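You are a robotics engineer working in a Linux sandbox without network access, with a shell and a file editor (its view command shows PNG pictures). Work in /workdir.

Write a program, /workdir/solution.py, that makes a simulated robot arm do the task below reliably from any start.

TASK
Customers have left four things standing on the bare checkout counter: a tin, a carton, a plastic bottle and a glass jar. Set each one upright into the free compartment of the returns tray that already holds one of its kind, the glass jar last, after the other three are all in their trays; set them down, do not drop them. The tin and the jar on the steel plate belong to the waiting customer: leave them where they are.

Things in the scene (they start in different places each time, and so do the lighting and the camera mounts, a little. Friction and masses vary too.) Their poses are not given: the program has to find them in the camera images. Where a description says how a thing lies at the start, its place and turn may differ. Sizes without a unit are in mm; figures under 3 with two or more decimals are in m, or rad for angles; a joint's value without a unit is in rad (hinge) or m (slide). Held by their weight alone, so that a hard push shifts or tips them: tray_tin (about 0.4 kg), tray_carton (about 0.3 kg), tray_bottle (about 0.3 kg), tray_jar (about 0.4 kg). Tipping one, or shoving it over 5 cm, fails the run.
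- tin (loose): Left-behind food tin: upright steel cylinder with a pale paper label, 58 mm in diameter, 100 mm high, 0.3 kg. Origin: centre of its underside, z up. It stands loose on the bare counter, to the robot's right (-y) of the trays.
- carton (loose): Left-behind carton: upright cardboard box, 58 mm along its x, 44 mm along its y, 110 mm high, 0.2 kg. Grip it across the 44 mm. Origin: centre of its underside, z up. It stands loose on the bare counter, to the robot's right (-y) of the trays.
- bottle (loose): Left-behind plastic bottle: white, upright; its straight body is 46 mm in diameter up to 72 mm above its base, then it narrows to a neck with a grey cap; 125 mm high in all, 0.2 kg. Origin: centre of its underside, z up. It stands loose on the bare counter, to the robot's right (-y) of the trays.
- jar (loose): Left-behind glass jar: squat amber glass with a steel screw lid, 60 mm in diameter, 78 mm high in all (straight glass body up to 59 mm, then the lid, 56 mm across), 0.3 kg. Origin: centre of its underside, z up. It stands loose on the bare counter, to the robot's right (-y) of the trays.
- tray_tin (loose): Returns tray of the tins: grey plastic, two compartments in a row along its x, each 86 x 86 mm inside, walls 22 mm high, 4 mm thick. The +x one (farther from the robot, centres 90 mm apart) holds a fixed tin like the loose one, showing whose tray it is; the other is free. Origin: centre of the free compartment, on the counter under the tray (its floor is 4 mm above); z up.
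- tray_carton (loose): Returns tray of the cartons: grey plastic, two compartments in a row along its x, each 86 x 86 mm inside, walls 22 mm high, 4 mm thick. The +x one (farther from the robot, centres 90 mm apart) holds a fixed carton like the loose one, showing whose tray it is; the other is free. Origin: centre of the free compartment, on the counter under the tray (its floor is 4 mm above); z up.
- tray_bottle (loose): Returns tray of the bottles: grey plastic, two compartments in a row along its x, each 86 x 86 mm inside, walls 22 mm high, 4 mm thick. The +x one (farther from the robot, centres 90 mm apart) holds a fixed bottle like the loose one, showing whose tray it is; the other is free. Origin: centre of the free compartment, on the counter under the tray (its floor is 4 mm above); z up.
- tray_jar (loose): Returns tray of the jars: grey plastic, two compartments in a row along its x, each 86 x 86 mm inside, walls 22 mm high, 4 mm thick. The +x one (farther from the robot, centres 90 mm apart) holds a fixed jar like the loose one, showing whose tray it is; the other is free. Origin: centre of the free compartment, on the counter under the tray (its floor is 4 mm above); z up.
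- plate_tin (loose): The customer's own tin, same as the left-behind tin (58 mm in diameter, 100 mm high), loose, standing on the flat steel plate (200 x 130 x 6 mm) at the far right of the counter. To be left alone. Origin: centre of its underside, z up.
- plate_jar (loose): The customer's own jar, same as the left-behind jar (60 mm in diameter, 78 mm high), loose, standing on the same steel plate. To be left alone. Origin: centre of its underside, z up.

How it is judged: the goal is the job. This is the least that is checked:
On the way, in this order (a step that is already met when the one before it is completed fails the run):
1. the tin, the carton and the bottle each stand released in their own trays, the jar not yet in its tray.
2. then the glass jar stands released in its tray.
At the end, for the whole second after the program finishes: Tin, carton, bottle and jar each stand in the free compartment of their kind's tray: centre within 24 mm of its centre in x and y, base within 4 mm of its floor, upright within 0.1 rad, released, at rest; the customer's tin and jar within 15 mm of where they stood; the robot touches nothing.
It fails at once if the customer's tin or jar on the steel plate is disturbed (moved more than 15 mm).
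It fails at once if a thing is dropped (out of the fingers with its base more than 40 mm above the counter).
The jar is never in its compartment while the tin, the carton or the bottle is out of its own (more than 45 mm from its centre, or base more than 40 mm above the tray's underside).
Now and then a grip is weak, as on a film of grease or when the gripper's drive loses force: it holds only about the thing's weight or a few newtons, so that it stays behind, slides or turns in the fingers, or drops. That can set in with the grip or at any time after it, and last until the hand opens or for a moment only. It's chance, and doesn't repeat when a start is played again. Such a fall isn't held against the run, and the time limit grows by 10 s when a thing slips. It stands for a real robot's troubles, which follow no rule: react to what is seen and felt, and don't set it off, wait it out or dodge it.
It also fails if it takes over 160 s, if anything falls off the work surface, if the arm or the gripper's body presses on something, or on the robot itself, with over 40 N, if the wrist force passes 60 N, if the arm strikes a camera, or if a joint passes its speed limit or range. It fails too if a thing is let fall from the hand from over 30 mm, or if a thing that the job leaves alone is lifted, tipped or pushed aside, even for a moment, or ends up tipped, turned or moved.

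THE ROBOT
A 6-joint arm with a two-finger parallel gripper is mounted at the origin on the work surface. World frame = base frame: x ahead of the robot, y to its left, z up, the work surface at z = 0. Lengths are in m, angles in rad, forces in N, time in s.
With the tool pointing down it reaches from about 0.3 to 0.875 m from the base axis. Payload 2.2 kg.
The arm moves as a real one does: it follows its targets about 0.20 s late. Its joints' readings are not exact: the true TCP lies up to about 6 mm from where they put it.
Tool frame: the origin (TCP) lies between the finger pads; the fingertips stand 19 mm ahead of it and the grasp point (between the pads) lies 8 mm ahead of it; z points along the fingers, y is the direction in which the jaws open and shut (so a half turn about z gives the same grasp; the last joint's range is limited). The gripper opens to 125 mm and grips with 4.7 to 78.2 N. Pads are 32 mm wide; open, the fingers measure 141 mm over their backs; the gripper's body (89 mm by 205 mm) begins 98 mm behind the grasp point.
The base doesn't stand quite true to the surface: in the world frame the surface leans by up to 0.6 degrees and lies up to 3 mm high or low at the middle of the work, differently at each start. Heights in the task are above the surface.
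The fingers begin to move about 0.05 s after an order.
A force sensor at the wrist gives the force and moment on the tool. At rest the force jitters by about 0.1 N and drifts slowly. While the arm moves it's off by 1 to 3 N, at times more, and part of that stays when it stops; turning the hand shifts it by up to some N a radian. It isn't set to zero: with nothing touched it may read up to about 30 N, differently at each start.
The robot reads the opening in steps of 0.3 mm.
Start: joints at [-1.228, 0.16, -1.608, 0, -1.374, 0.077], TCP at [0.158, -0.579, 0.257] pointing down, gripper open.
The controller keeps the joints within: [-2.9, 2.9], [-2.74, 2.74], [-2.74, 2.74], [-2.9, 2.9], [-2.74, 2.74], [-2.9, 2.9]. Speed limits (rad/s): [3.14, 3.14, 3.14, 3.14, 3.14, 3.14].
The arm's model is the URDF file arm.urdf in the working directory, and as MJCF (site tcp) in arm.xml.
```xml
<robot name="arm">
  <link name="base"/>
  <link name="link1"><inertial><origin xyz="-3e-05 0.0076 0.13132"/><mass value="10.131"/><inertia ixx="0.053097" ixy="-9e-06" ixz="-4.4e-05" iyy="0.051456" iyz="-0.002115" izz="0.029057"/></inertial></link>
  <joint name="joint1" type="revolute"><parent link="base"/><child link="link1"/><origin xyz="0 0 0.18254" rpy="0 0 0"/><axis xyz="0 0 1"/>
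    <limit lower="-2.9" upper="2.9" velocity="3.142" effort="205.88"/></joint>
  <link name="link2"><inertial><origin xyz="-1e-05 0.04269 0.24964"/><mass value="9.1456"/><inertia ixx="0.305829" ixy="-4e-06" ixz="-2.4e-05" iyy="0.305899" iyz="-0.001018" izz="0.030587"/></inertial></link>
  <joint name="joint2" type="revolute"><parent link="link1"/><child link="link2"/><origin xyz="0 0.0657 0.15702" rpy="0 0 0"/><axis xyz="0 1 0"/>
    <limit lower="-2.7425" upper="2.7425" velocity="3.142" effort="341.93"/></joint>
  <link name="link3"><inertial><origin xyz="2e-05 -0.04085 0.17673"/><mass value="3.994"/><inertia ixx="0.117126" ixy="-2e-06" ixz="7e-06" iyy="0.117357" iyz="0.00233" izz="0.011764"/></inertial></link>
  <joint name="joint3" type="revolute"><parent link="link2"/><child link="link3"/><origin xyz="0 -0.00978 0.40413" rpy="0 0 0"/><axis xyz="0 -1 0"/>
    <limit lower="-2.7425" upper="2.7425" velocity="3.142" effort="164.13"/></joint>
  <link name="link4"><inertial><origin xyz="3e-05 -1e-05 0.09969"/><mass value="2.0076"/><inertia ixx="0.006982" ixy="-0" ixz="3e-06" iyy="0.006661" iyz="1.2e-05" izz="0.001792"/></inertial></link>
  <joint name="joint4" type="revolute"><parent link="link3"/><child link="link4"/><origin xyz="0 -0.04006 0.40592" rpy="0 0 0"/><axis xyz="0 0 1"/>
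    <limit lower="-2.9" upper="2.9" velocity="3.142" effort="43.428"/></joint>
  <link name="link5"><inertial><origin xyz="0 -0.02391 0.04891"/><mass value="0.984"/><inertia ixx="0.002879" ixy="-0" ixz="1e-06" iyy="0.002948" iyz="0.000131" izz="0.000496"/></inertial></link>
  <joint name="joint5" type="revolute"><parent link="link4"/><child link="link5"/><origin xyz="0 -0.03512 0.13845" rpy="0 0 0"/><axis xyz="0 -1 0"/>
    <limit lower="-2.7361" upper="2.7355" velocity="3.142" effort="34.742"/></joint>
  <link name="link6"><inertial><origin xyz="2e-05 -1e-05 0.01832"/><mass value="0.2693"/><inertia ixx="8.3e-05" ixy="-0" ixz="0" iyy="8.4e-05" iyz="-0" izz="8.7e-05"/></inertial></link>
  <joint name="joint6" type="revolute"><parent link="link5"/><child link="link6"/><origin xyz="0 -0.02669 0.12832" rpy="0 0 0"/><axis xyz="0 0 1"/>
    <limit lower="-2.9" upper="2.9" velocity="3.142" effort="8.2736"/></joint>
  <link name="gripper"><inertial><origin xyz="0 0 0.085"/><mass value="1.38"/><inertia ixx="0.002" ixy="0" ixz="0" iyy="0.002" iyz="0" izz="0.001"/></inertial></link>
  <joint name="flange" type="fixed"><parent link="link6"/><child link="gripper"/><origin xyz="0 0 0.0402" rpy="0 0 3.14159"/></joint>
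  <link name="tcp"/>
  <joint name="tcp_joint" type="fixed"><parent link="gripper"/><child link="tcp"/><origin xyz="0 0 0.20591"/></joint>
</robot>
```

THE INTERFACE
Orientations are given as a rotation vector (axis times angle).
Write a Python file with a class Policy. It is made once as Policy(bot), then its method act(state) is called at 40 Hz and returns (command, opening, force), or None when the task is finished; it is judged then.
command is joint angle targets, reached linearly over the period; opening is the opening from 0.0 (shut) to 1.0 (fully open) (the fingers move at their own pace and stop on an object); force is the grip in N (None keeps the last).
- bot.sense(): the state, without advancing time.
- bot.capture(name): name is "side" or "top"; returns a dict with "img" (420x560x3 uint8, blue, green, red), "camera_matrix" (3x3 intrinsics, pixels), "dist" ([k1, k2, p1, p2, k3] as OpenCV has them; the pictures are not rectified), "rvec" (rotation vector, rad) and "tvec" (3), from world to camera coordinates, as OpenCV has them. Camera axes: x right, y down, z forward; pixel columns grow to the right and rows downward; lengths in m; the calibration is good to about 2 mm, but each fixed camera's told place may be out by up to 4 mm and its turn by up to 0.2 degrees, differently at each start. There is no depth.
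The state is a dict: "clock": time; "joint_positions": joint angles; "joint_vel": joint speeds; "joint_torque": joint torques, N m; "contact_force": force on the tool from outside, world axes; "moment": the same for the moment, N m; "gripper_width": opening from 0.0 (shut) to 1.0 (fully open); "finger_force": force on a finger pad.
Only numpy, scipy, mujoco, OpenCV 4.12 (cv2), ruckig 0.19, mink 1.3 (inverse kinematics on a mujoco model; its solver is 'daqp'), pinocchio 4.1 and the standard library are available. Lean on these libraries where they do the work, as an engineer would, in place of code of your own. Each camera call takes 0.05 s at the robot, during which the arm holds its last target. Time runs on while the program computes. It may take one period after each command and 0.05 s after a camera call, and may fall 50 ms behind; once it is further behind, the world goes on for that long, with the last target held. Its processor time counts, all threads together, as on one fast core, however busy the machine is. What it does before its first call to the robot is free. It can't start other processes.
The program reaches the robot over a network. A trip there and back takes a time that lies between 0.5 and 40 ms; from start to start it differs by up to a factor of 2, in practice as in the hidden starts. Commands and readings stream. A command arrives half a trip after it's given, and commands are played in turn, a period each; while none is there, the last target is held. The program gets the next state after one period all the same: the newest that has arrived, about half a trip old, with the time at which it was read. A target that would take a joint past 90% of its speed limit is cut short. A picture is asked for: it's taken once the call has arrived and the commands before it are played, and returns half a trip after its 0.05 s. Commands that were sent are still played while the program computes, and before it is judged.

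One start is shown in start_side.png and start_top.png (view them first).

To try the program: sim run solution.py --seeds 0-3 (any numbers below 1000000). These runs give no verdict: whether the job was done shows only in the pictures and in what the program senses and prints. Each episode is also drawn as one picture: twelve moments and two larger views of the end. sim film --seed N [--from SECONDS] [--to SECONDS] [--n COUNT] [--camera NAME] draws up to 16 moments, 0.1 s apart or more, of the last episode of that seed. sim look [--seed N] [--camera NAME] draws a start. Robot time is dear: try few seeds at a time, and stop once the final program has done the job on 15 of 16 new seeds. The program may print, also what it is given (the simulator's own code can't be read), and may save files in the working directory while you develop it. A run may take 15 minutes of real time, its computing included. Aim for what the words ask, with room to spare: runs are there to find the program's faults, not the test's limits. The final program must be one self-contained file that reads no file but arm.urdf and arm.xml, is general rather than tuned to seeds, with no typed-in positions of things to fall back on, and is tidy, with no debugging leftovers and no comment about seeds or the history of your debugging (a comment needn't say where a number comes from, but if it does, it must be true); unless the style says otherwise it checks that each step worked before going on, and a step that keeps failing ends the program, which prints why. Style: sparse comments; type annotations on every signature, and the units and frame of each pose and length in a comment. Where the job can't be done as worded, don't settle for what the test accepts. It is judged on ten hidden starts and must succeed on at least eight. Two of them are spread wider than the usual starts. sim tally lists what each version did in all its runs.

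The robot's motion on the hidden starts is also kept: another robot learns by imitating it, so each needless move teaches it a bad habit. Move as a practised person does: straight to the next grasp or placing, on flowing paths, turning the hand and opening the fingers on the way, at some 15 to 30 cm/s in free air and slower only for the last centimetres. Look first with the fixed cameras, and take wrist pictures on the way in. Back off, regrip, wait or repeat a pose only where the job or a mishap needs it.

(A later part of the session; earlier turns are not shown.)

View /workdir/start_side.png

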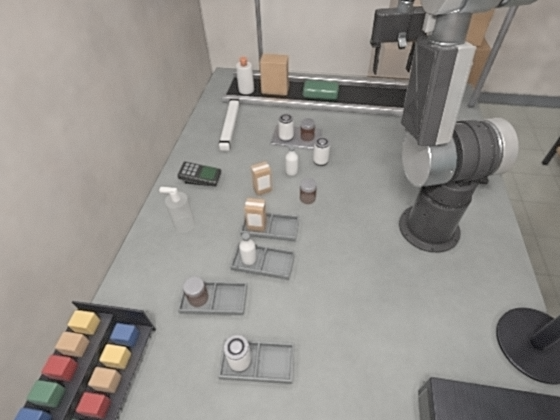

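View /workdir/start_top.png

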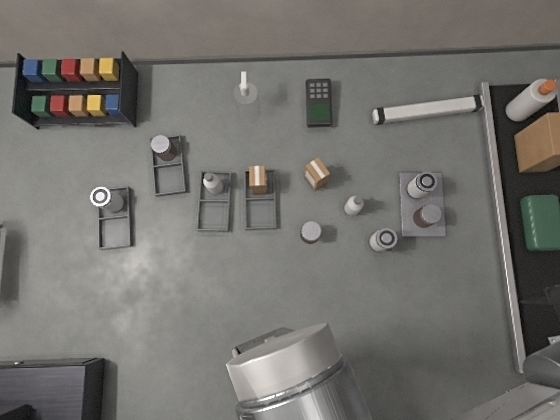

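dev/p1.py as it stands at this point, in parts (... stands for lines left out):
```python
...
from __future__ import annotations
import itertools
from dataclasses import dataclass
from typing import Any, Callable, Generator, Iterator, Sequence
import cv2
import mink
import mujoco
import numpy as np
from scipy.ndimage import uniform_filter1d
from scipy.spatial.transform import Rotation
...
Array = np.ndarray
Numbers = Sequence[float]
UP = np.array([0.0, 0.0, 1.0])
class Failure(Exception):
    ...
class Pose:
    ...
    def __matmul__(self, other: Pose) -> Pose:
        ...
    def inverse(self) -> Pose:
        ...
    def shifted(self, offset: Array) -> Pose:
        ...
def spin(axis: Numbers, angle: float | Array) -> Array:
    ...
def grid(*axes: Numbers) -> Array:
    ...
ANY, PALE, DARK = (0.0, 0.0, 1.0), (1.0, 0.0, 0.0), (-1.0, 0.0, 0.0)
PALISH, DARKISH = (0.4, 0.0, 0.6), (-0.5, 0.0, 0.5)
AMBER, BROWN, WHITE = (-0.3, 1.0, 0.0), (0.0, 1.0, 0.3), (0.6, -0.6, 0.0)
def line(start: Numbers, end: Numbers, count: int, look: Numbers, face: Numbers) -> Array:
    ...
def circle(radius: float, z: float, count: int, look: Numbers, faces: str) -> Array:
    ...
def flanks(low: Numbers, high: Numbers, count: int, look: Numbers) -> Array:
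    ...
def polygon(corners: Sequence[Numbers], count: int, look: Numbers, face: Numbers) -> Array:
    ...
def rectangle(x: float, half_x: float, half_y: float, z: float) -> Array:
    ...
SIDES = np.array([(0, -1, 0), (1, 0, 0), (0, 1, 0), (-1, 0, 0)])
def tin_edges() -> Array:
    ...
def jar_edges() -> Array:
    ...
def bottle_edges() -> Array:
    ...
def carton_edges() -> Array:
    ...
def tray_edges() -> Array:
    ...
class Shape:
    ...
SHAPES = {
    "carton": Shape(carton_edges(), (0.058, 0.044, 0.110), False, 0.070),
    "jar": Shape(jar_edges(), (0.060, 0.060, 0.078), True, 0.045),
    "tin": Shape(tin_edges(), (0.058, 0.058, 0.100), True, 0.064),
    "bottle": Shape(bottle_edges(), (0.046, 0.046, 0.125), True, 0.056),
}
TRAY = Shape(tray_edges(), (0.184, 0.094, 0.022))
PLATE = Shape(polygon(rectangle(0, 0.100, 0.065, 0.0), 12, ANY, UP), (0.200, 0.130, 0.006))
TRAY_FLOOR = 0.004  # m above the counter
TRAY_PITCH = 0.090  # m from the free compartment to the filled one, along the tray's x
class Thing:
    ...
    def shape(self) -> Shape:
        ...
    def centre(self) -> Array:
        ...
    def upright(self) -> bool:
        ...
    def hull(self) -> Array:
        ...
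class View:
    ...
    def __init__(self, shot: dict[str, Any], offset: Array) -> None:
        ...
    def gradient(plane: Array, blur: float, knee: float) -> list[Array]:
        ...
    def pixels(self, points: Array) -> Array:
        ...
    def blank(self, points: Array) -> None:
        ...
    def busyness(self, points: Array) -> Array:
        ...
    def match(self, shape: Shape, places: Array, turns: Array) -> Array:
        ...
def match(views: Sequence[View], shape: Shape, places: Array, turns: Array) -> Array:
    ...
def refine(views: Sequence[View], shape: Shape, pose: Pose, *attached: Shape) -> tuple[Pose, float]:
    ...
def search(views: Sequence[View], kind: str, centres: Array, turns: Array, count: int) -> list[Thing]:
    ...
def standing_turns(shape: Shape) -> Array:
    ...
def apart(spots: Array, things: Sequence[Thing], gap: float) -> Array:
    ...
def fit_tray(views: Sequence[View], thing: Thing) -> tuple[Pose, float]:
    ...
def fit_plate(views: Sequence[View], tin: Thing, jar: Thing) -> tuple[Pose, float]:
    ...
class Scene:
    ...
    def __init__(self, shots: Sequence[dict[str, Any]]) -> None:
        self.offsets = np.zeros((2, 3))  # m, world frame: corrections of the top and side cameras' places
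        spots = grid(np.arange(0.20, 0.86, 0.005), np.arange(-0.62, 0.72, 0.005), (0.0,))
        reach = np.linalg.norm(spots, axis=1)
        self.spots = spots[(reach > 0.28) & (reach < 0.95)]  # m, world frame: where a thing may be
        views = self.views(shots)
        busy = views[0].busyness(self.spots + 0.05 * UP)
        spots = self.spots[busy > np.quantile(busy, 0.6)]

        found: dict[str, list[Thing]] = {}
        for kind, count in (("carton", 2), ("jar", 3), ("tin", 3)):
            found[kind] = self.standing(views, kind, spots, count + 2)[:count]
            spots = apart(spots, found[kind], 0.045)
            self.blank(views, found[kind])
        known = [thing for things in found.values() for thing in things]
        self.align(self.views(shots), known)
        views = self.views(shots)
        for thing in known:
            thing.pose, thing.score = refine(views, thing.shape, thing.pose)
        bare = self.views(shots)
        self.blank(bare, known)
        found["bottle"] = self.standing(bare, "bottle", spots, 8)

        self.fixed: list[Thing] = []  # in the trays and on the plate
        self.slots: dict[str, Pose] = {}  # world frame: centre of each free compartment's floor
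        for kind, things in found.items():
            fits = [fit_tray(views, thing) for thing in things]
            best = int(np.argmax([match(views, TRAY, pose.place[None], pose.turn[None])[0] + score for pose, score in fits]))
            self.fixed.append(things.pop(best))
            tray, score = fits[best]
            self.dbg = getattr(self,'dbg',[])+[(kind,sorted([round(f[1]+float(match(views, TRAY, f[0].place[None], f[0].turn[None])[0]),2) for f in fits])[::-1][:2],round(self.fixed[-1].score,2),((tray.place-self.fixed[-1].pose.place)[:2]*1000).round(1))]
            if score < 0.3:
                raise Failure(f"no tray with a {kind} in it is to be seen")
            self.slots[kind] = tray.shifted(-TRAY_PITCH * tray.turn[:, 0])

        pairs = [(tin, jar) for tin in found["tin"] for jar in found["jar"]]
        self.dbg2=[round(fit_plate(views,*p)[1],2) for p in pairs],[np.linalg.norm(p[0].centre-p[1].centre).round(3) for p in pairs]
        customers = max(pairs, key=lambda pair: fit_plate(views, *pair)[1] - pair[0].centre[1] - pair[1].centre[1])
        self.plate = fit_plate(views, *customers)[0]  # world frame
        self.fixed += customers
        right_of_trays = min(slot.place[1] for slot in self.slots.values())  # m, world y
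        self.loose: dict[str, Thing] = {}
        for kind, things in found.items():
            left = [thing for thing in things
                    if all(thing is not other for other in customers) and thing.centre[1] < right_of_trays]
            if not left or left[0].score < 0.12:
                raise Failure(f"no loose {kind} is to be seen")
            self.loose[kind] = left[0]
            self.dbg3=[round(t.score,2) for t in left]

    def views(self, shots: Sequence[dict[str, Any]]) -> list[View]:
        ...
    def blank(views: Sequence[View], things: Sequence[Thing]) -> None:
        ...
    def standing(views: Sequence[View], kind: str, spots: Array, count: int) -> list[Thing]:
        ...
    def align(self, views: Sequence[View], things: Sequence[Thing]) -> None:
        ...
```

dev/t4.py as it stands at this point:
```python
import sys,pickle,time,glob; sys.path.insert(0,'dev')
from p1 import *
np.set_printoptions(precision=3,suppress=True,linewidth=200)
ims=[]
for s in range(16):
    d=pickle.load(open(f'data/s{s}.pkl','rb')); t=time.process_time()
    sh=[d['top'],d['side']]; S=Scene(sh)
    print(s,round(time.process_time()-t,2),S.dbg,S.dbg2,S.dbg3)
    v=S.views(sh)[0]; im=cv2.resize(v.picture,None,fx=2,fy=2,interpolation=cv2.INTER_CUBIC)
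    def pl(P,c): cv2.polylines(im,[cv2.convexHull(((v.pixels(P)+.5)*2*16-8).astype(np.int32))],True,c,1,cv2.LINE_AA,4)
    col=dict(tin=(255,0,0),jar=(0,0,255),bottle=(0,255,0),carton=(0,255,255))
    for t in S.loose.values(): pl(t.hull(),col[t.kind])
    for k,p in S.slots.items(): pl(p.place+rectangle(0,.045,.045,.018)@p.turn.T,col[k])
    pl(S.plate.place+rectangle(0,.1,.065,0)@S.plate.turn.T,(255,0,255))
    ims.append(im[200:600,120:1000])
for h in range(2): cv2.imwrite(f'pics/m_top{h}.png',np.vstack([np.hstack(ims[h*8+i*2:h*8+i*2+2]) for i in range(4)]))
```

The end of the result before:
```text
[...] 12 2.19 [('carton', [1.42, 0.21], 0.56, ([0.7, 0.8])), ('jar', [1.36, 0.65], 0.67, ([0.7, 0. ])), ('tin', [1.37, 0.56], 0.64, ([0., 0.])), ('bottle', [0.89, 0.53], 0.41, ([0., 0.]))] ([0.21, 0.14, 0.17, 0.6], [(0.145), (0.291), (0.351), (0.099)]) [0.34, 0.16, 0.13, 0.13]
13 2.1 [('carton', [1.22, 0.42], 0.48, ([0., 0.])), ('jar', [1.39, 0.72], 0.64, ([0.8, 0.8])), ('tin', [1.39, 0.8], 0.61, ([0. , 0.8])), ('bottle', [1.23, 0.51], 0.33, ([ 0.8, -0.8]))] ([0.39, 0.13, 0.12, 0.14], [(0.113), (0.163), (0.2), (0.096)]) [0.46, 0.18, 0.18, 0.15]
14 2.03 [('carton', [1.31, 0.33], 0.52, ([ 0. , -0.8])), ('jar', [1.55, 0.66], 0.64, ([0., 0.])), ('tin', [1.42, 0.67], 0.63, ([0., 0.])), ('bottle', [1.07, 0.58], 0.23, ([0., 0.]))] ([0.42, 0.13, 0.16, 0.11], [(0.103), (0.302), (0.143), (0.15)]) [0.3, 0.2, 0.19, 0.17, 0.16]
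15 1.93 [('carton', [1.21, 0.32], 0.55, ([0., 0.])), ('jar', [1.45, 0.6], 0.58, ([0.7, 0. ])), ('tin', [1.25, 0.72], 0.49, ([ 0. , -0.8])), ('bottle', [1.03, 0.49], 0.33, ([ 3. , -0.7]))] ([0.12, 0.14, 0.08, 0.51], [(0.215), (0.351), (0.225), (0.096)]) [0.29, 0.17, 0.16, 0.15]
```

```bash
cd /workdir; python - <<'E'
import re
s=open('dev/p1.py').read()
s=''.join(l for l in s.splitlines(True) if 'self.dbg' not in l)
s=s.replace('''        pairs = [(tin, jar) for tin in found["tin"] for jar in found["jar"]]
''','''        pairs = [(tin, jar) for tin in found["tin"] for jar in found["jar"]
                 if np.linalg.norm(tin.pose.place - jar.pose.place) < PLATE.size[0] - tin.shape.size[0] / 2]
        if not pairs:
            raise Failure("the customer's tin and jar are not to be seen together")
''')
open('dev/p1.py','w').write(s)
E
cat > dev/p2.py <<'E'


# ---------------------------------------------------------------- planning the hand's paths
# A hand pose is the tool frame moved to the grasp point, in the world frame.

PERIOD = 0.025  # s
FULL_OPENING = 0.125  # m
GRASP_AHEAD = 0.008  # m from the TCP to the grasp point
FINGER_GAP = 0.014  # m between each open finger and the thing
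MARGIN = 0.020  # m kept from obstacles on the way
CRUISE, CREEP = 0.28, 0.018  # m/s
ACCELERATION = 0.9  # m/s^2
TURN_RATE = 1.4  # rad/s
DOWN = np.diag([1.0, -1.0, -1.0])  # the tool pointing down, its jaws along the world's y


def hand_points(opening: float) -> Array:
    """Points on the fingers and the gripper's body: m, hand frame. opening in m."""
    half = opening / 2
    fingers = grid((-0.016, 0.0, 0.016), (-half - 0.009, -half, half, half + 0.009), (0.011, -0.04))
    palm = grid((-0.045, 0.0, 0.045), np.linspace(-0.103, 0.103, 7), (-0.098,))
    sides = grid((-0.045, 0.045), np.linspace(-0.103, 0.103, 5), (-0.15,))
    return np.vstack([fingers, palm, sides])


class Obstacles:
    """Upright prisms with rounded corners, standing on the counter."""

    def __init__(self, scene: Scene, without: str | None = None) -> None:
        rows = []  # x, y (m, world frame), yaw, half sizes, corner radius and height (m)
        for thing in scene.fixed + [thing for kind, thing in scene.loose.items() if kind != without]:
            hull = thing.hull()
            if thing.upright and thing.shape.is_round:
                rows.append((*thing.centre[:2], 0.0, 0.0, 0.0, thing.shape.size[0] / 2, hull[:, 2].max()))
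            else:
                centre, size, degrees = cv2.minAreaRect(hull[:, :2].astype(np.float32))
                rows.append((*centre, np.radians(degrees), size[0] / 2, size[1] / 2, 0.0, hull[:, 2].max()))
        for slot in scene.slots.values():
            centre = slot.place + TRAY_PITCH / 2 * slot.turn[:, 0]
            yaw = np.arctan2(slot.turn[1, 0], slot.turn[0, 0])
            rows.append((*centre[:2], yaw, TRAY.size[0] / 2, TRAY.size[1] / 2, 0.0, TRAY.size[2]))
        self.rows = np.array(rows, dtype=np.float32).T

    def clearance(self, points: Array, places: Array, turns: Array) -> Array:
        """Gap (m) from points (m, hand frame) to each obstacle, for each hand pose (m, world frame)."""
        x, y, yaw, half_x, half_y, radius, top = self.rows[:, None, :, None]
        px, py, pz = (turns @ points.T + places[:, :, None]).astype(np.float32).transpose(1, 0, 2)[:, :, None]
        dx, dy = px - x, py - y
        ex = np.abs(dx * np.cos(yaw) + dy * np.sin(yaw)) - half_x
        ey = np.abs(dy * np.cos(yaw) - dx * np.sin(yaw)) - half_y
        beside = np.sqrt(np.maximum(ex, 0) ** 2 + np.maximum(ey, 0) ** 2) + np.minimum(np.maximum(ex, ey), 0) - radius
        return np.maximum(beside, pz - top).min(axis=2)


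def resample(points: Array, step: float) -> Array:
    """A polyline (m) at even steps of about step (m)."""
    run = np.r_[0.0, np.cumsum(np.linalg.norm(np.diff(points, axis=0), axis=1))]
    even = np.linspace(0.0, run[-1], max(int(run[-1] / step), 2) + 1)
    return np.stack([np.interp(even, run, column) for column in points.T], axis=1)


class Arc:
    """Up from one hand pose, across and down to another, with rounded corners; the hand turns on the way."""

    def __init__(self, start: Pose, end: Pose, rise: float, fall: float, bow: float) -> None:
        """rise and fall are the heights (m) of the corners above the ends; bow (m) bends the way to its left."""
        self.start, self.end = start, end
        first, last = start.place + rise * UP, end.place + fall * UP
        across = np.linalg.norm((last - first)[:2])
        middle = (first + last) / 2 + bow * np.cross(UP, last - first) / max(across, 1e-6)
        share = min(0.09 / max(across / 2, 1e-6), 0.5)
        corners = np.array([
            [first - min(0.6 * rise, 0.07) * UP, first, first + share * (middle - first)],
            [first + share * (middle - first), middle, last + share * (middle - last)],
            [last + share * (middle - last), last, last - min(0.6 * fall, 0.07) * UP]])
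        t = np.linspace(0.0, 1.0, 24)[:, None]
        bends = (np.hstack([(1 - t) ** 2, 2 * t * (1 - t), t ** 2]) @ corners).reshape(-1, 3)
        self.points = np.vstack([start.place, bends, end.place])  # m, world frame
        self.length = float(np.linalg.norm(np.diff(self.points, axis=0), axis=1).sum())  # m
        self.turning = (0.6 * rise, self.length - 0.8 * fall)  # m along the path

    def sample(self, step: float) -> tuple[Array, Array]:
        """Places (m, world frame) and turns every step (m)."""
        places = resample(self.points, step)
        begin, finish = self.turning
        done = np.clip((np.linspace(0.0, self.length, len(places)) - begin) / max(finish - begin, 1e-3), 0.0, 1.0)
        swing = Rotation.from_matrix(self.end.turn @ self.start.turn.T).as_rotvec()
        return places, Rotation.from_rotvec(np.outer(done * done * (3 - 2 * done), swing)).as_matrix() @ self.start.turn

    def shortfall(self, obstacles: Obstacles, points: Array) -> float:
        """By how much (m) points (m, hand frame) miss the margin, which near an end is what that end leaves."""
        places, turns = self.sample(0.012)
        gaps = obstacles.clearance(points, places, turns)
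        wanted = np.full(gaps.shape, MARGIN)
        for end in (0, -1):
            away = np.linalg.norm((places - places[end])[:, :2], axis=1)
            wanted = np.minimum(wanted, gaps[end] - 0.002 + np.outer(away, np.where(gaps[end] < 0, 3.0, 0.3)))
        lowest = (turns[:, 2] @ points.T).min(axis=1) + places[:, 2]
        reach = np.linalg.norm(places[:, :2], axis=1)
        ends = [0, -1]
        return float(max((wanted - gaps).max(), min(*lowest[ends], MARGIN) - lowest.min() - 0.002,
                         min(*reach[ends], 0.34) - reach.min(), places[:, 0].max() - max(*places[ends, 0], 0.70)))


def plan_arc(start: Pose, end: Pose, obstacles: Obstacles, points: Array) -> Arc:
    """The shortest arc between two hand poses on which points (m, hand frame) keep clear."""
    across = np.linalg.norm((end.place - start.place)[:2])
    heights = (0.05, 0.075, 0.10, 0.13, 0.17)
    rises = heights if start.place[2] < 0.17 else (0.0, 0.05)
    falls = heights if end.place[2] < 0.17 else (0.0, 0.05)
    bows = [bow for bow in (0.0, 0.07, -0.07, 0.14, -0.14, 0.22, -0.22) if abs(bow) <= 0.5 * across]
    arcs = [Arc(start, end, *form) for form in itertools.product(rises, falls, bows)]
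    best, least = arcs[0], np.inf
    for arc in sorted(arcs, key=lambda arc: arc.length):
        shortfall = arc.shortfall(obstacles, points)
        if shortfall < 1e-4:
            return arc
        if shortfall < least:
            best, least = arc, shortfall
    if least > MARGIN / 2:
        raise Failure("there is no clear path for the hand")
    return best


def timed(arc: Arc, final_speed: float, final_stretch: float) -> list[Pose]:
    """Hand poses a period apart; the last final_stretch (m) is run at final_speed (m/s)."""
    places, turns = arc.sample(0.001)
    run = np.linspace(0.0, arc.length, len(places))
    step = run[1]
    rotations = Rotation.from_matrix(turns)
    twist = np.r_[0.0, (rotations[1:] * rotations[:-1].inv()).magnitude()] / step
    bend = uniform_filter1d(np.linalg.norm(np.gradient(np.gradient(places, axis=0), axis=0), axis=1), 9) / step ** 2
    speed = np.minimum.reduce([np.full(len(run), CRUISE), TURN_RATE / (twist + 1e-9), np.sqrt(1.2 / (bend + 1e-9)),
                               final_speed + 4.5 * np.maximum(arc.length - final_stretch - run, 0.0)])
    speed[0] = 0.0
    gain = 2 * ACCELERATION * run
    squared = np.minimum.accumulate(speed ** 2 - gain) + gain
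    speed = np.sqrt(np.minimum.accumulate((squared + gain)[::-1])[::-1] - gain + 1e-12)
    clock = np.r_[0.0, np.cumsum(2 * step / (speed[1:] + speed[:-1]))]
    ticks = np.arange(-2, clock[-1] / PERIOD + 3) * PERIOD
    index = uniform_filter1d(np.interp(ticks, clock, np.arange(len(run))), 4, mode="nearest")[2:]
    index[-1] = len(run) - 1
    places, vectors = (np.stack([np.interp(index, np.arange(len(run)), column) for column in table.T], axis=1)
                       for table in (places, (rotations * rotations[0].inv()).as_rotvec()))
    return [Pose(*pose) for pose in zip(places, Rotation.from_rotvec(vectors).as_matrix() @ turns[0])]


class Arm:
    """Kinematics between joint angles (rad) and hand poses (world frame)."""

    def __init__(self) -> None:
        model = mujoco.MjModel.from_xml_path("arm.xml")
        self.configuration = mink.Configuration(model)
        self.task = mink.FrameTask("tcp", "site", position_cost=1.0, orientation_cost=0.5)

    def hand(self, joints: Array) -> Pose:
        self.configuration.update(joints)
        tcp = self.configuration.get_transform_frame_to_world("tcp", "site")
        turn = tcp.rotation().as_matrix()
        return Pose(tcp.translation() + GRASP_AHEAD * turn[:, 2], turn)

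    def joints(self, hand: Pose, near: Array, rounds: int = 2) -> Array:
        self.configuration.update(near)
        self.task.set_target(mink.SE3.from_rotation_and_translation(
            mink.SO3.from_matrix(hand.turn), hand.place - GRASP_AHEAD * hand.turn[:, 2]))
        for _ in range(rounds):
            velocity = mink.solve_ik(self.configuration, [self.task], 1.0, "daqp", damping=1e-6, limits=[])
            self.configuration.integrate_inplace(velocity, 1.0)
        return self.configuration.q.copy()


# ---------------------------------------------------------------- the job

Command = tuple[Array, float, float]
Steps = Generator[Command, None, Any]
GRIP_FORCE = 30.0  # N


class Policy:
    def __init__(self, bot: Any) -> None:
        self.bot = bot
        self.arm = Arm()
        self.state: dict[str, Any] = {}
        self.steps = self.job()

    def act(self, state: dict[str, Any]) -> Command | None:
        self.state = state
        try:
            return next(self.steps, None)
        except Failure as failure:
            print(f"Stopped: {failure}")
            return None

    @property
    def width(self) -> float:
        return self.state["gripper_width"] * FULL_OPENING

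    def command(self, hand: Pose | None = None) -> Command:
        if hand is not None:
            self.hand, self.target = hand, self.arm.joints(hand, self.target)
        return self.target, self.opening / FULL_OPENING, GRIP_FORCE

    def job(self) -> Steps:
        self.target = self.state["joint_positions"].copy()
        self.hand = self.arm.hand(self.target)
        self.opening = FULL_OPENING
        self.scene = scene = Scene([self.bot.capture("top"), self.bot.capture("side")])
        for kind in sorted(("tin","carton","bottle"),key=lambda k:-scene.loose[k].centre[1])+["jar"]:
            thing=scene.loose[kind]; w=thing.shape.size[1]; op=w+2*FINGER_GAP
            yaws=np.arange(-12,13)*np.pi/24 if thing.shape.is_round else np.array([(np.arctan2(thing.pose.turn[1,0],thing.pose.turn[0,0])+np.pi/2)%np.pi-np.pi/2])
            p=np.append(thing.centre[:2],thing.shape.grip_height)
            base=DOWN if self.hand.turn[0,0]>0 else DOWN@spin(UP,np.pi)
            T=spin(UP,yaws)@base
            c=Obstacles(scene,kind).clearance(hand_points(op),np.tile(p,(len(T),1)),T).min(1)
            i=np.argmax(np.minimum(c,.025)-.003*abs(yaws)); g=Pose(p,T[i]); print(kind,p,yaws[i],c[i])
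            self.opening=op; self.tag='go '+kind
            for h in timed(plan_arc(self.hand,g,Obstacles(scene),hand_points(op)),.04,.003): yield self.command(h)
            self.tag='settle'
            for _ in range(12): yield self.command()
            self.shots=getattr(self,'shots',[])+[[self.bot.capture('top'),self.bot.capture('side')]]
            self.opening=0; self.tag='close'
            for _ in range(30): yield self.command()
            sl=scene.slots[kind]; e=Pose(sl.place+(p[2]-.010)*UP,sl.turn@base)
            held=(thing.hull()-g.place)@g.turn
            self.tag='carry'; F=[]
            for h in timed(plan_arc(g,e,Obstacles(scene,kind),np.vstack([hand_points(w),held])),CREEP,.018):
                yield self.command(h); F.append(self.state['contact_force'][2])
                if h.place[2]<e.place[2]+.03 and np.linalg.norm((h.place-e.place)[:2])<.003 and F[-1]-F[-8]>3.5: break
            else:
                for _ in range(10):
                    yield self.command(); F.append(self.state['contact_force'][2])
                    if F[-1]-F[-8]>3.5: break
            now=self.arm.hand(self.state['joint_positions']); print('contact',now.place-e.place-.01*UP, self.width)
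            self.tag='stop'
            yield self.command(Pose(np.append(self.hand.place[:2],now.place[2]),self.hand.turn))
            for _ in range(8): yield self.command()
            self.tag='open'; self.opening=op
            for _ in range(16): yield self.command()
            thing.pose=sl
        self.tag='away'
        for h in timed(plan_arc(self.hand,Pose(self.hand.place*[1,1,0]+[-.05,-.2,.22],self.hand.turn),Obstacles(scene),hand_points(op)),.04,.003): yield self.command(h)
        for _ in range(12): yield self.command()
        self.shots+=[[self.bot.capture('top'),self.bot.capture('side')]]
E
cat > dev/log.py <<'E'


import pickle as _p, time as _t, traceback as _tb
_P=Policy
class _Bot:
    def __init__(s,b): s.b=b; s.shots=[]
    def capture(s,n):
        r=s.b.capture(n); s.shots.append((n,s.b.sense()['clock'],r)); return r
    def sense(s): return s.b.sense()
class Policy(_P):
    def __init__(s,bot):
        super().__init__(_Bot(bot)); s.L=[]
    def act(s,st):
        t=_t.process_time()
        try: r=super().act(st)
        except Exception: print(_tb.format_exc()); r=None
        names=[]; g=s.steps
        while g is not None and hasattr(g,'gi_code'): names.append(g.gi_code.co_name); g=g.gi_yieldfrom
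        s.L.append((st,r,getattr(s,'tag','/'.join(names[1:])),_t.process_time()-t))
        if r is None:
            fn='/workdir/data/log%d.pkl'%_t.time_ns(); _p.dump((s.L,s.bot.shots),open(fn,'wb')); print('LOG',fn)
        return r
E
cat > dev/run.sh <<'E'
cd /workdir; cat dev/p1.py dev/p2.py dev/log.py > dev/trial.py
sim run dev/trial.py --seeds $1 | tee dev/last.txt
awk '/^seed/{s=$2; sub(":","",s)} /LOG/{print "mv",$2,"data/L" s ".pkl"}' dev/last.txt | sh
E
cat > dev/fake.py <<'E'
import sys,pickle,time,numpy as np
np.set_printoptions(precision=3,suppress=True,linewidth=200)
exec(open('dev/p1.py').read()+open('dev/p2.py').read())
for s in map(int,sys.argv[1:]):
    d=pickle.load(open(f'data/s{s}.pkl','rb'))
    class B:
        def capture(_,n): return d[n]
    P=Policy(B()); st=dict(d['st']); Q=[];T=[]
    while True:
        t=time.process_time(); r=P.act(st); T.append(time.process_time()-t)
        if r is None: break
        st['joint_positions']=r[0]; Q.append(r[0])
    Q=np.array(Q); print(s,len(Q)/40,abs(np.diff(Q,axis=0)).max(0)*40,Q.min(0),Q.max(0),np.sort(T)[::-1][:10],np.median(T))
E
OMP_NUM_THREADS=1 python dev/fake.py 0 2 8
```

```text
carton [ 0.5   -0.133  0.07 ] 0.17931034482758612 0.0103134755
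contact [-0.   -0.   -0.01] 0.12505698176583493
tin [ 0.465 -0.218  0.064] 0.0 0.034999996
contact [-0.   -0.   -0.01] 0.12505698176583493
bottle [ 0.563 -0.289  0.056] 0.0 0.052
contact [-0.   -0.   -0.01] 0.12505698176583493
jar [ 0.46  -0.054  0.045] 0.0 0.0449356
contact [-0.   -0.   -0.01] 0.12505698176583493
0 37.875 [0.736 0.651 0.706 0.003 0.572 0.797] [-1.228 -0.357 -2.253 -0.    -1.373 -0.415] [ 0.943  0.548 -1.434  0.003 -0.952  1.072] [2.161 0.354 0.341 0.247 0.163 0.107 0.091 0.06  0.039 0.001] 0.0005783150000002735
bottle [ 0.583 -0.105  0.056] 0.0 0.023000002
contact [-0.   -0.   -0.01] 0.12505698176583493
tin [ 0.492 -0.183  0.064] -0.7853981633974483 0.03056216
contact [-0.   -0.   -0.01] 0.12505698176583493
carton [ 0.598 -0.357  0.07 ] 0.39601256870174706 0.040191047
contact [-0.   -0.   -0.01] 0.12505698176583493
jar [ 0.478 -0.088  0.045] 0.0 0.04241497
contact [-0.    0.   -0.01] 0.12505698176583493
2 36.55 [0.561 0.518 0.578 0.005 0.549 0.895] [-1.228 -0.066 -2.089 -0.    -1.374 -0.869] [ 0.719  0.559 -1.406  0.004 -0.955  0.798] [2.28  0.247 0.234 0.178 0.123 0.104 0.082 0.023 0.014 0.001] 0.00048725999999987835
carton [ 0.465 -0.189  0.07 ] -0.7822194652534709 0.037
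contact [-0.   -0.   -0.01] 0.12505698176583493
tin [ 0.547 -0.235  0.064] 0.0 0.060075425
contact [-0.   -0.   -0.01] 0.12505698176583493
bottle [ 0.379 -0.328  0.056] 0.0 0.074
contact [-0.   -0.   -0.01] 0.12505698176583493
jar [ 0.559 -0.381  0.045] 0.0 0.036536857
contact [-0.    0.   -0.01] 0.12505698176583493
8 37.0 [0.725 0.582 0.583 0.004 0.598 0.761] [-1.228 -0.338 -2.25  -0.    -1.374 -0.622] [ 0.881  0.515 -1.536  0.003 -0.939  0.945] [2.019 0.357 0.335 0.27  0.165 0.083 0.063 0.059 0.033 0.001] 0.0006529809999999969
```

```bash
cd /workdir; bash dev/run.sh 0-3; ls pics
cat > dev/plot.py <<'E'
import sys,pickle,numpy as np,cv2
exec(open('dev/p1.py').read()+open('dev/p2.py').read())
s=sys.argv[1]; L,shots=pickle.load(open(f'data/L{s}.pkl','rb')); L=L[:-1]
t0,t1=(float(sys.argv[2]),float(sys.argv[3])) if len(sys.argv)>2 else (0,999)
L=[l for l in L if t0<=l[0]['clock']<=t1]
A=Arm(); t=np.array([l[0]['clock'] for l in L])
act=np.array([A.hand(l[0]['joint_positions']).place for l in L])*1000; cmd=np.array([A.hand(l[1][0]).place for l in L])*1000
F=np.array([l[0]['contact_force'] for l in L]); M=np.array([l[0]['moment'] for l in L])
P=[('z mm cmd/act',[cmd[:,2],act[:,2]]),('err mm',list(np.clip(cmd-act,-8,8).T)),('speed',[np.linalg.norm(np.gradient(x,axis=0),axis=1)*40 for x in (cmd,act)]),('F',list((F-F[0]).T)),('M',list((M-M[0]).T)),('width cmd/act, fingerF',[np.array([l[1][1]*125 for l in L]),np.array([l[0]['gripper_width']*125 for l in L]),np.array([l[0]['finger_force'] for l in L])])]
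W,H=1800,230; im=np.full((H*len(P)+30,W,3),255,'uint8'); X=60+(t-t[0])/(t[-1]-t[0])*(W-70)
for i,(n,ys) in enumerate(P):
    lo,hi=min(y.min() for y in ys),max(y.max() for y in ys)+1e-6; Y=lambda y:i*H+H-10-(y-lo)/(hi-lo)*(H-25)
    for v in np.linspace(lo,hi,6): cv2.line(im,(60,int(Y(v))),(W,int(Y(v))),(225,)*3); cv2.putText(im,'%.3g'%v,(0,int(Y(v))),0,.4,(0,0,0))
    for y,c in zip(ys,[(0,0,255),(0,150,0),(255,0,0)]): cv2.polylines(im,[np.c_[X,Y(y)].astype('int32')],False,c,1,cv2.LINE_AA)
    cv2.putText(im,n,(70,i*H+14),0,.5,(0,0,0))
for k in range(int(t[0])+1,int(t[-1])+1):
    x=int(np.interp(k,t,X)); cv2.line(im,(x,0),(x,H*len(P)),(225,)*3); cv2.putText(im,str(k),(x-5,H*len(P)+15),0,.4,(0,0,0))
cv2.imwrite('pics/plot.png',im)
E
python dev/plot.py 0
```

View /workdir/pics/plot.png

```text
seed 0: ran (37.64 s, 0.82 s of it while the program computed)
  peaks (forces smoothed over 0.04 s; joint_speed as a share of its limit): {'wrist_N': 12.02, 'joint_speed': 0.25}
  printed:
    carton [ 0.5    -0.1328  0.07  ] 0.17931034482758612 0.0103134755
    contact [ 0.00035895 -0.00014738  0.0016914 ] 0.04375699776071657
    tin [ 0.465  -0.2184  0.064 ] 0.0 0.034999996
    contact [ 2.90792204e-04 -9.18785338e-05  3.15507821e-03] 0.057479606525911706
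    bottle [ 0.5627 -0.2892  0.056 ] 0.0 0.052
    contact [0.00054291 0.00057271 0.00495472] 0.04531050063979526
    jar [ 0.4604 -0.0543  0.045 ] 0.0 0.0449356
    contact [0.00024127 0.00031718 0.00272063] 0.05955094369801663
    LOG /workdir/data/log1799217582565104553.pkl
seed 1: ran (36.25 s, 0.68 s of it while the program computed)
  peaks (forces smoothed over 0.04 s; joint_speed as a share of its limit): {'wrist_N': 14.99, 'joint_speed': 0.3}
  printed:
    carton [ 0.5285 -0.0788  0.07  ] 0.2925642928396781 0.041990124
    contact [ 3.02465198e-04 -1.12062770e-05  6.00286221e-04] 0.04375699776071657
    tin [ 0.4765 -0.2707  0.064 ] 0.0 0.026560964
    contact [ 1.82403457e-04  3.56158312e-05 -9.56860447e-04] 0.057479606525911706
    bottle [ 0.5027 -0.3712  0.056 ] 0.0 0.040876865
    contact [ 0.0007341   0.0001146  -0.00024359] 0.04531050063979526
    jar [ 0.6492 -0.165   0.045 ] 0.0 0.039000005
    contact [0.00015138 0.00012585 0.0009216 ] 0.05955094369801663
    LOG /workdir/data/log1799217576392378787.pkl
seed 2: ran (36.05 s, 0.51 s of it while the program computed)
  peaks (forces smoothed over 0.04 s; joint_speed as a share of its limit): {'wrist_N': 10.15, 'joint_speed': 0.28}
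  printed:
    bottle [ 0.5827 -0.105   0.056 ] 0.0 0.023000002
    contact [0.00067927 0.00030527 0.00400032] 0.04531050063979526
    tin [ 0.4915 -0.1827  0.064 ] -0.7853981633974483 0.03056216
    contact [-1.10284440e-05  3.05259887e-05  2.53950772e-03] 0.057479606525911706
    carton [ 0.5978 -0.3572  0.07  ] 0.39601256870174706 0.040191047
    contact [0.00044201 0.00024223 0.00464876] 0.04375699776071657
    jar [ 0.4777 -0.0885  0.045 ] 0.0 0.04241497
    contact [0.00072339 0.00010137 0.00125331] 0.05955094369801663
    LOG /workdir/data/log1799217577696176433.pkl
seed 3: ran (38.21 s, 0.56 s of it while the program computed)
  peaks (forces smoothed over 0.04 s; joint_speed as a share of its limit): {'wrist_N': 11.51, 'joint_speed': 0.29}
  printed:
    carton [ 0.6613 -0.1858  0.07  ] 0.3167022238741608 0.037
    contact [ 3.24772894e-04  1.49156629e-05 -1.34133832e-03] 0.04375699776071657
    tin [ 0.3472 -0.2615  0.064 ] 0.0 0.036342964
    contact [ 9.14553014e-04 -4.34105811e-05  3.57863482e-03] 0.057479606525911706
    bottle [ 0.4507 -0.3058  0.056 ] 0.0 0.048408434
    contact [0.00030637 0.00029018 0.00429699] 0.04531050063979526
    jar [ 0.5435 -0.327   0.045 ] 0.0 0.04100001
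    contact [ 1.82989057e-04 -9.74324034e-05  3.93652692e-04] 0.05955094369801663
    LOG /workdir/data/log1799217586120079099.pkl
seed 0 drawn, picture: /workdir/pics/film_20_0.png
seed 1 drawn, picture: /workdir/pics/film_20_1.png
seed 2 drawn, picture: /workdir/pics/film_20_2.png
seed 3 drawn, picture: /workdir/pics/film_20_3.png
4 run
film_20_0.png
film_20_1.png
film_20_2.png
film_20_3.png
look_1.png
m_side0.png
m_side1.png
m_top0.png
m_top1.png
z.png
```

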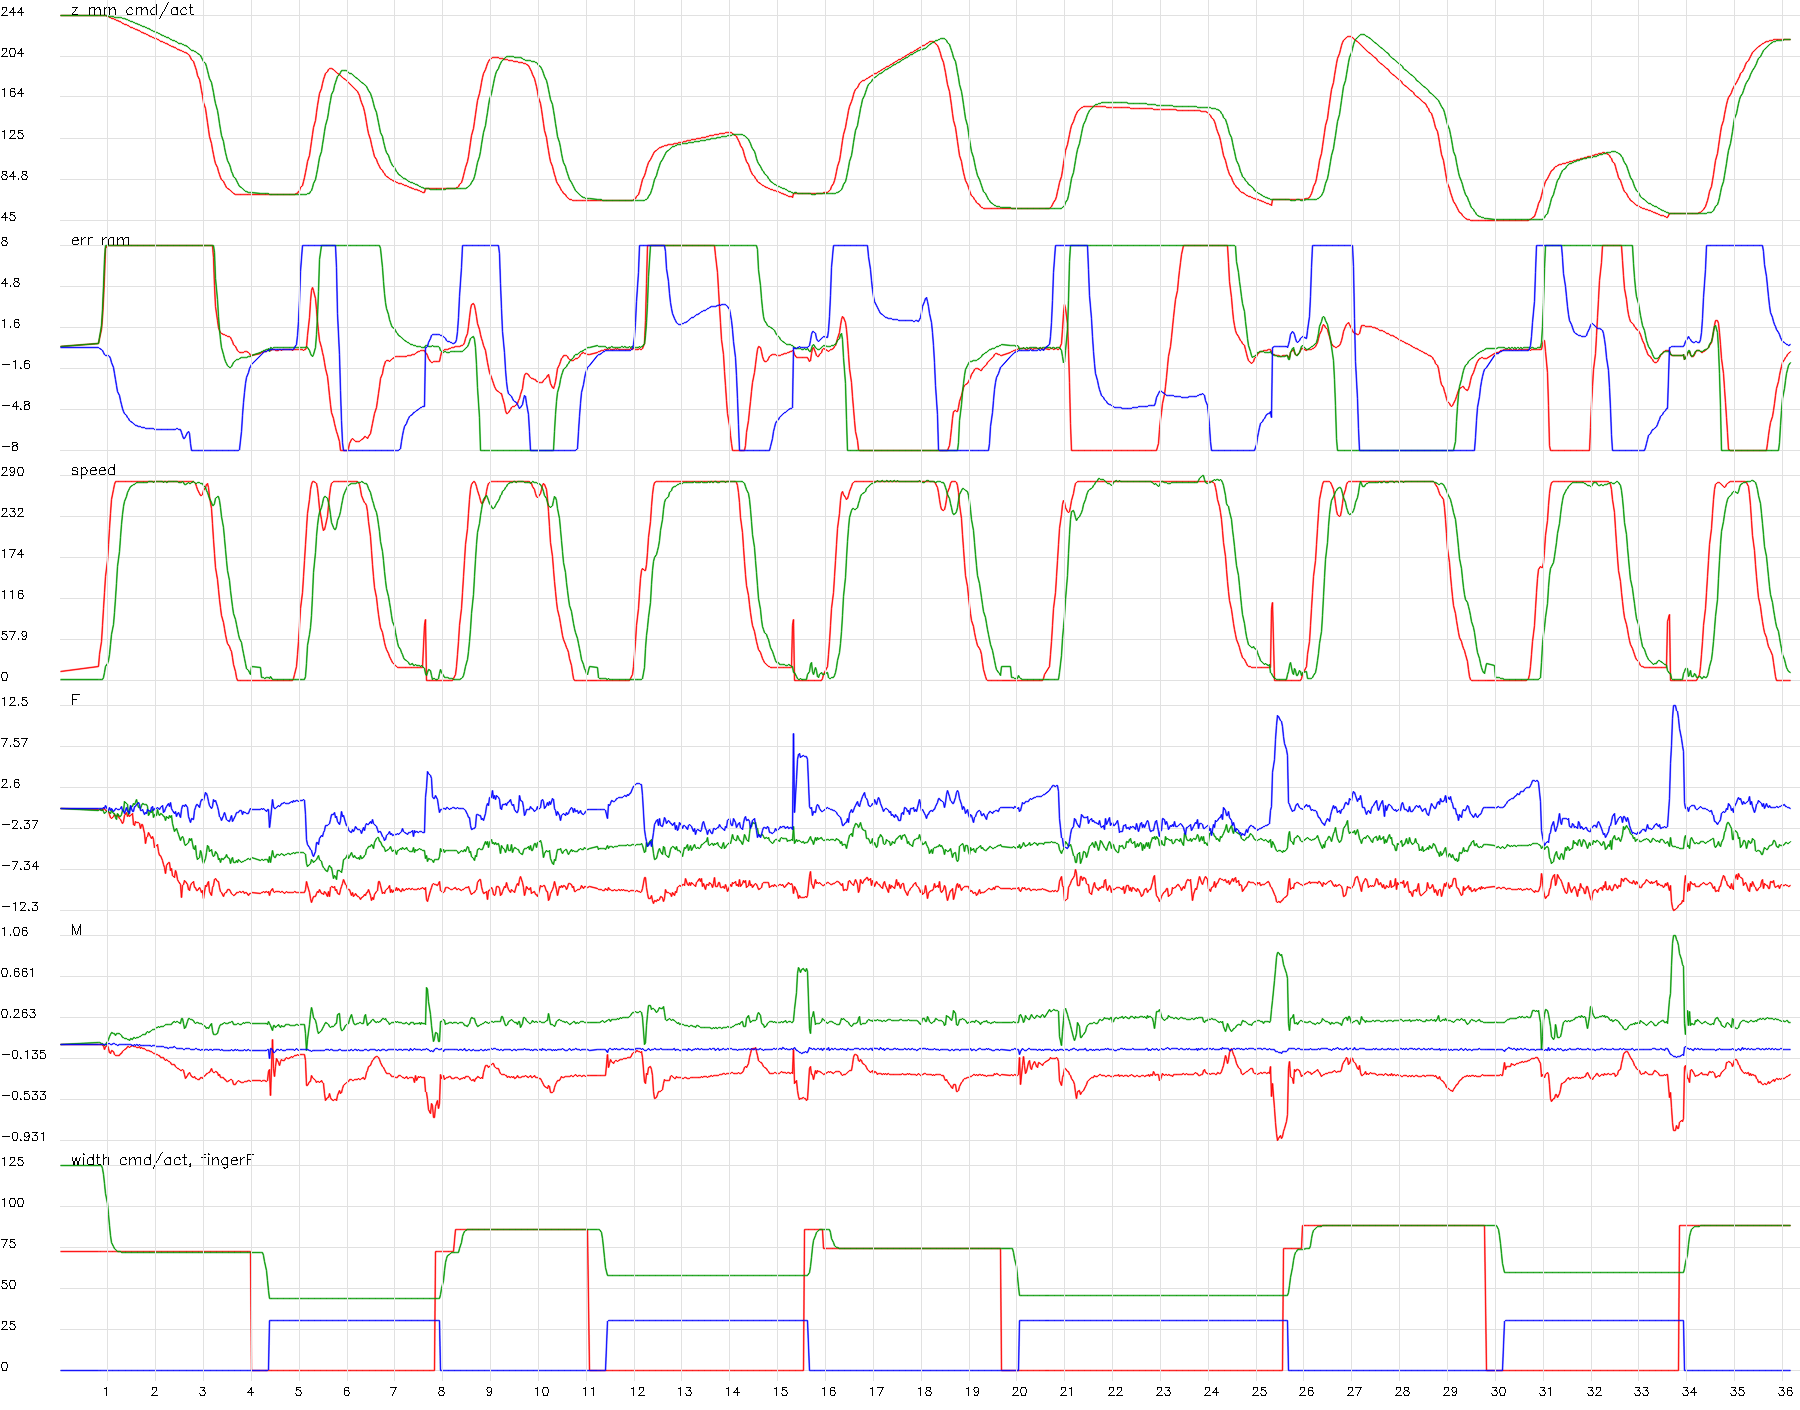

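View /workdir/pics/film_20_0.png

```bash
cd /workdir; cat > dev/fin.py <<'E'
import sys,pickle,numpy as np,cv2
exec(open('dev/p1.py').read())
np.set_printoptions(precision=1,suppress=True,linewidth=200)
for s in sys.argv[1:]:
    L,sh=pickle.load(open(f'data/L{s}.pkl','rb')); sh=[x[2] for x in sh]
    S=Scene(sh[:2]); V=S.views(sh[-2:]); o=[]
    for k,sl in S.slots.items():
        spots=sl.place*[1,1,0]+grid(*[np.arange(-5,6)*.004]*2,[0])
        t=S.standing(V,k,spots,1)[0]; o.append('%s %s %.2f'%(k,((t.pose.place-sl.place)@sl.turn)[:2]*1000,t.score))
    print(s,'  '.join(o))
E
python dev/fin.py 0 1 2 3; python - <<'E'
import pickle,cv2,numpy as np
L,sh=pickle.load(open('/workdir/data/L3.pkl','rb'))
cv2.imwrite('/workdir/pics/z.png',np.vstack([np.hstack([sh[i+c][2]['img'] for i in (4,8,10)]) for c in (0,1)]))
E
```

View /workdir/pics/z.png

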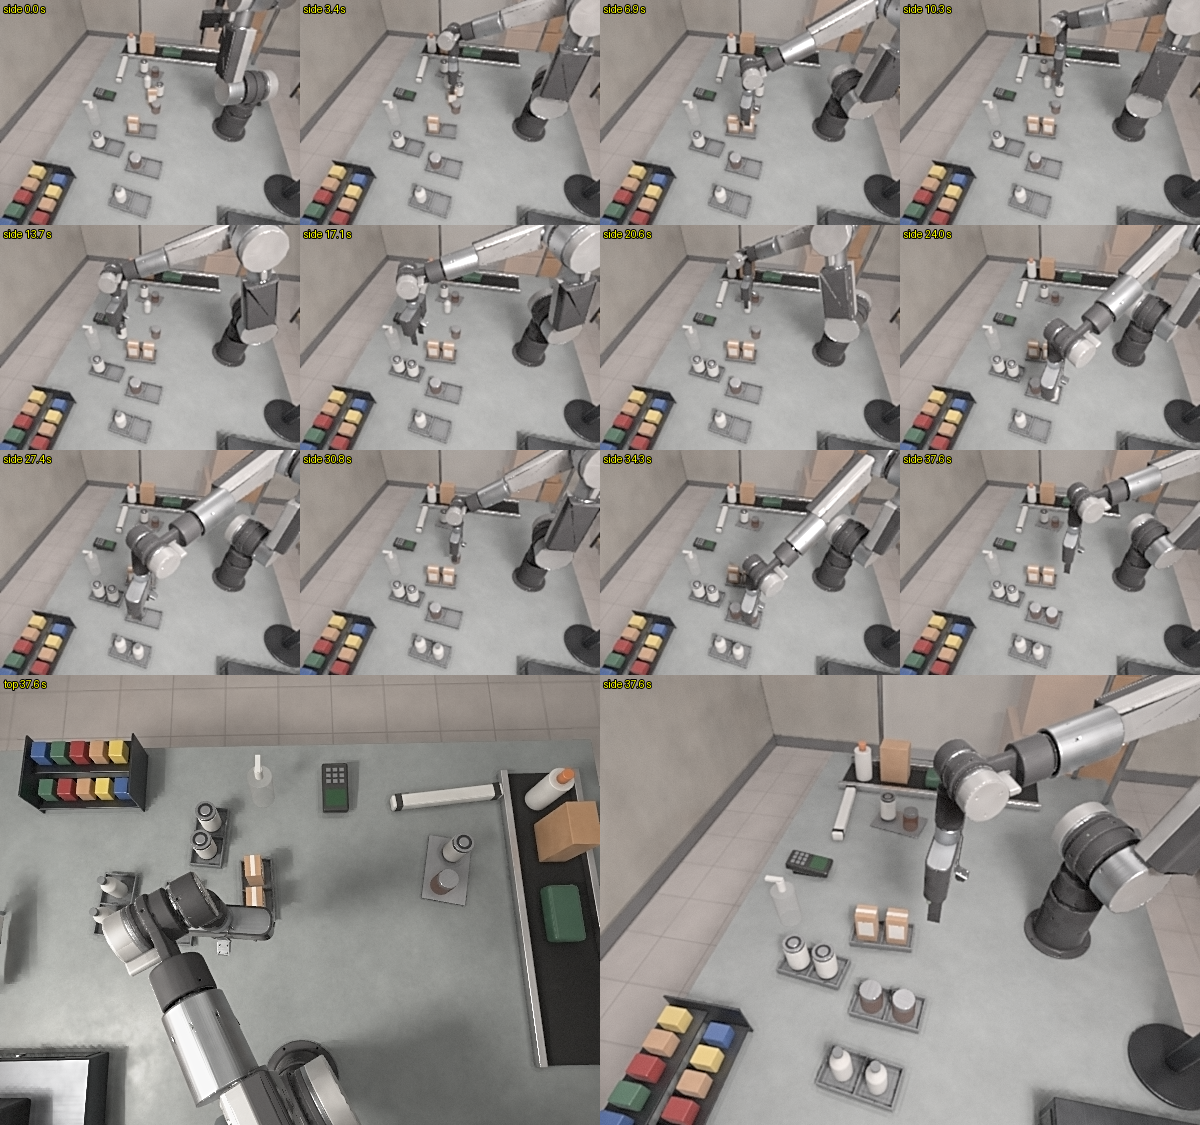

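```text
0 carton [ 3.2 -1.7] 0.38  jar [5.5 0.4] 0.29  tin [3.9 1.3] 0.55  bottle [4.7 1.4] 0.32
1 carton [2.1 5.6] 0.31  jar [5.4 6.3] 0.31  tin [1.8 3.1] 0.55  bottle [5.5 3.2] 0.37
2 carton [5.4 3.1] 0.44  jar [ 2.5 -0.1] 0.61  tin [6.3 2.5] 0.63  bottle [-0.1  1.5] 0.32
3 carton [ 5.6 -0.3] 0.50  jar [ 1.  -4.9] 0.56  tin [ 3.9 -3.3] 0.66  bottle [4.  1.5] 0.33
```

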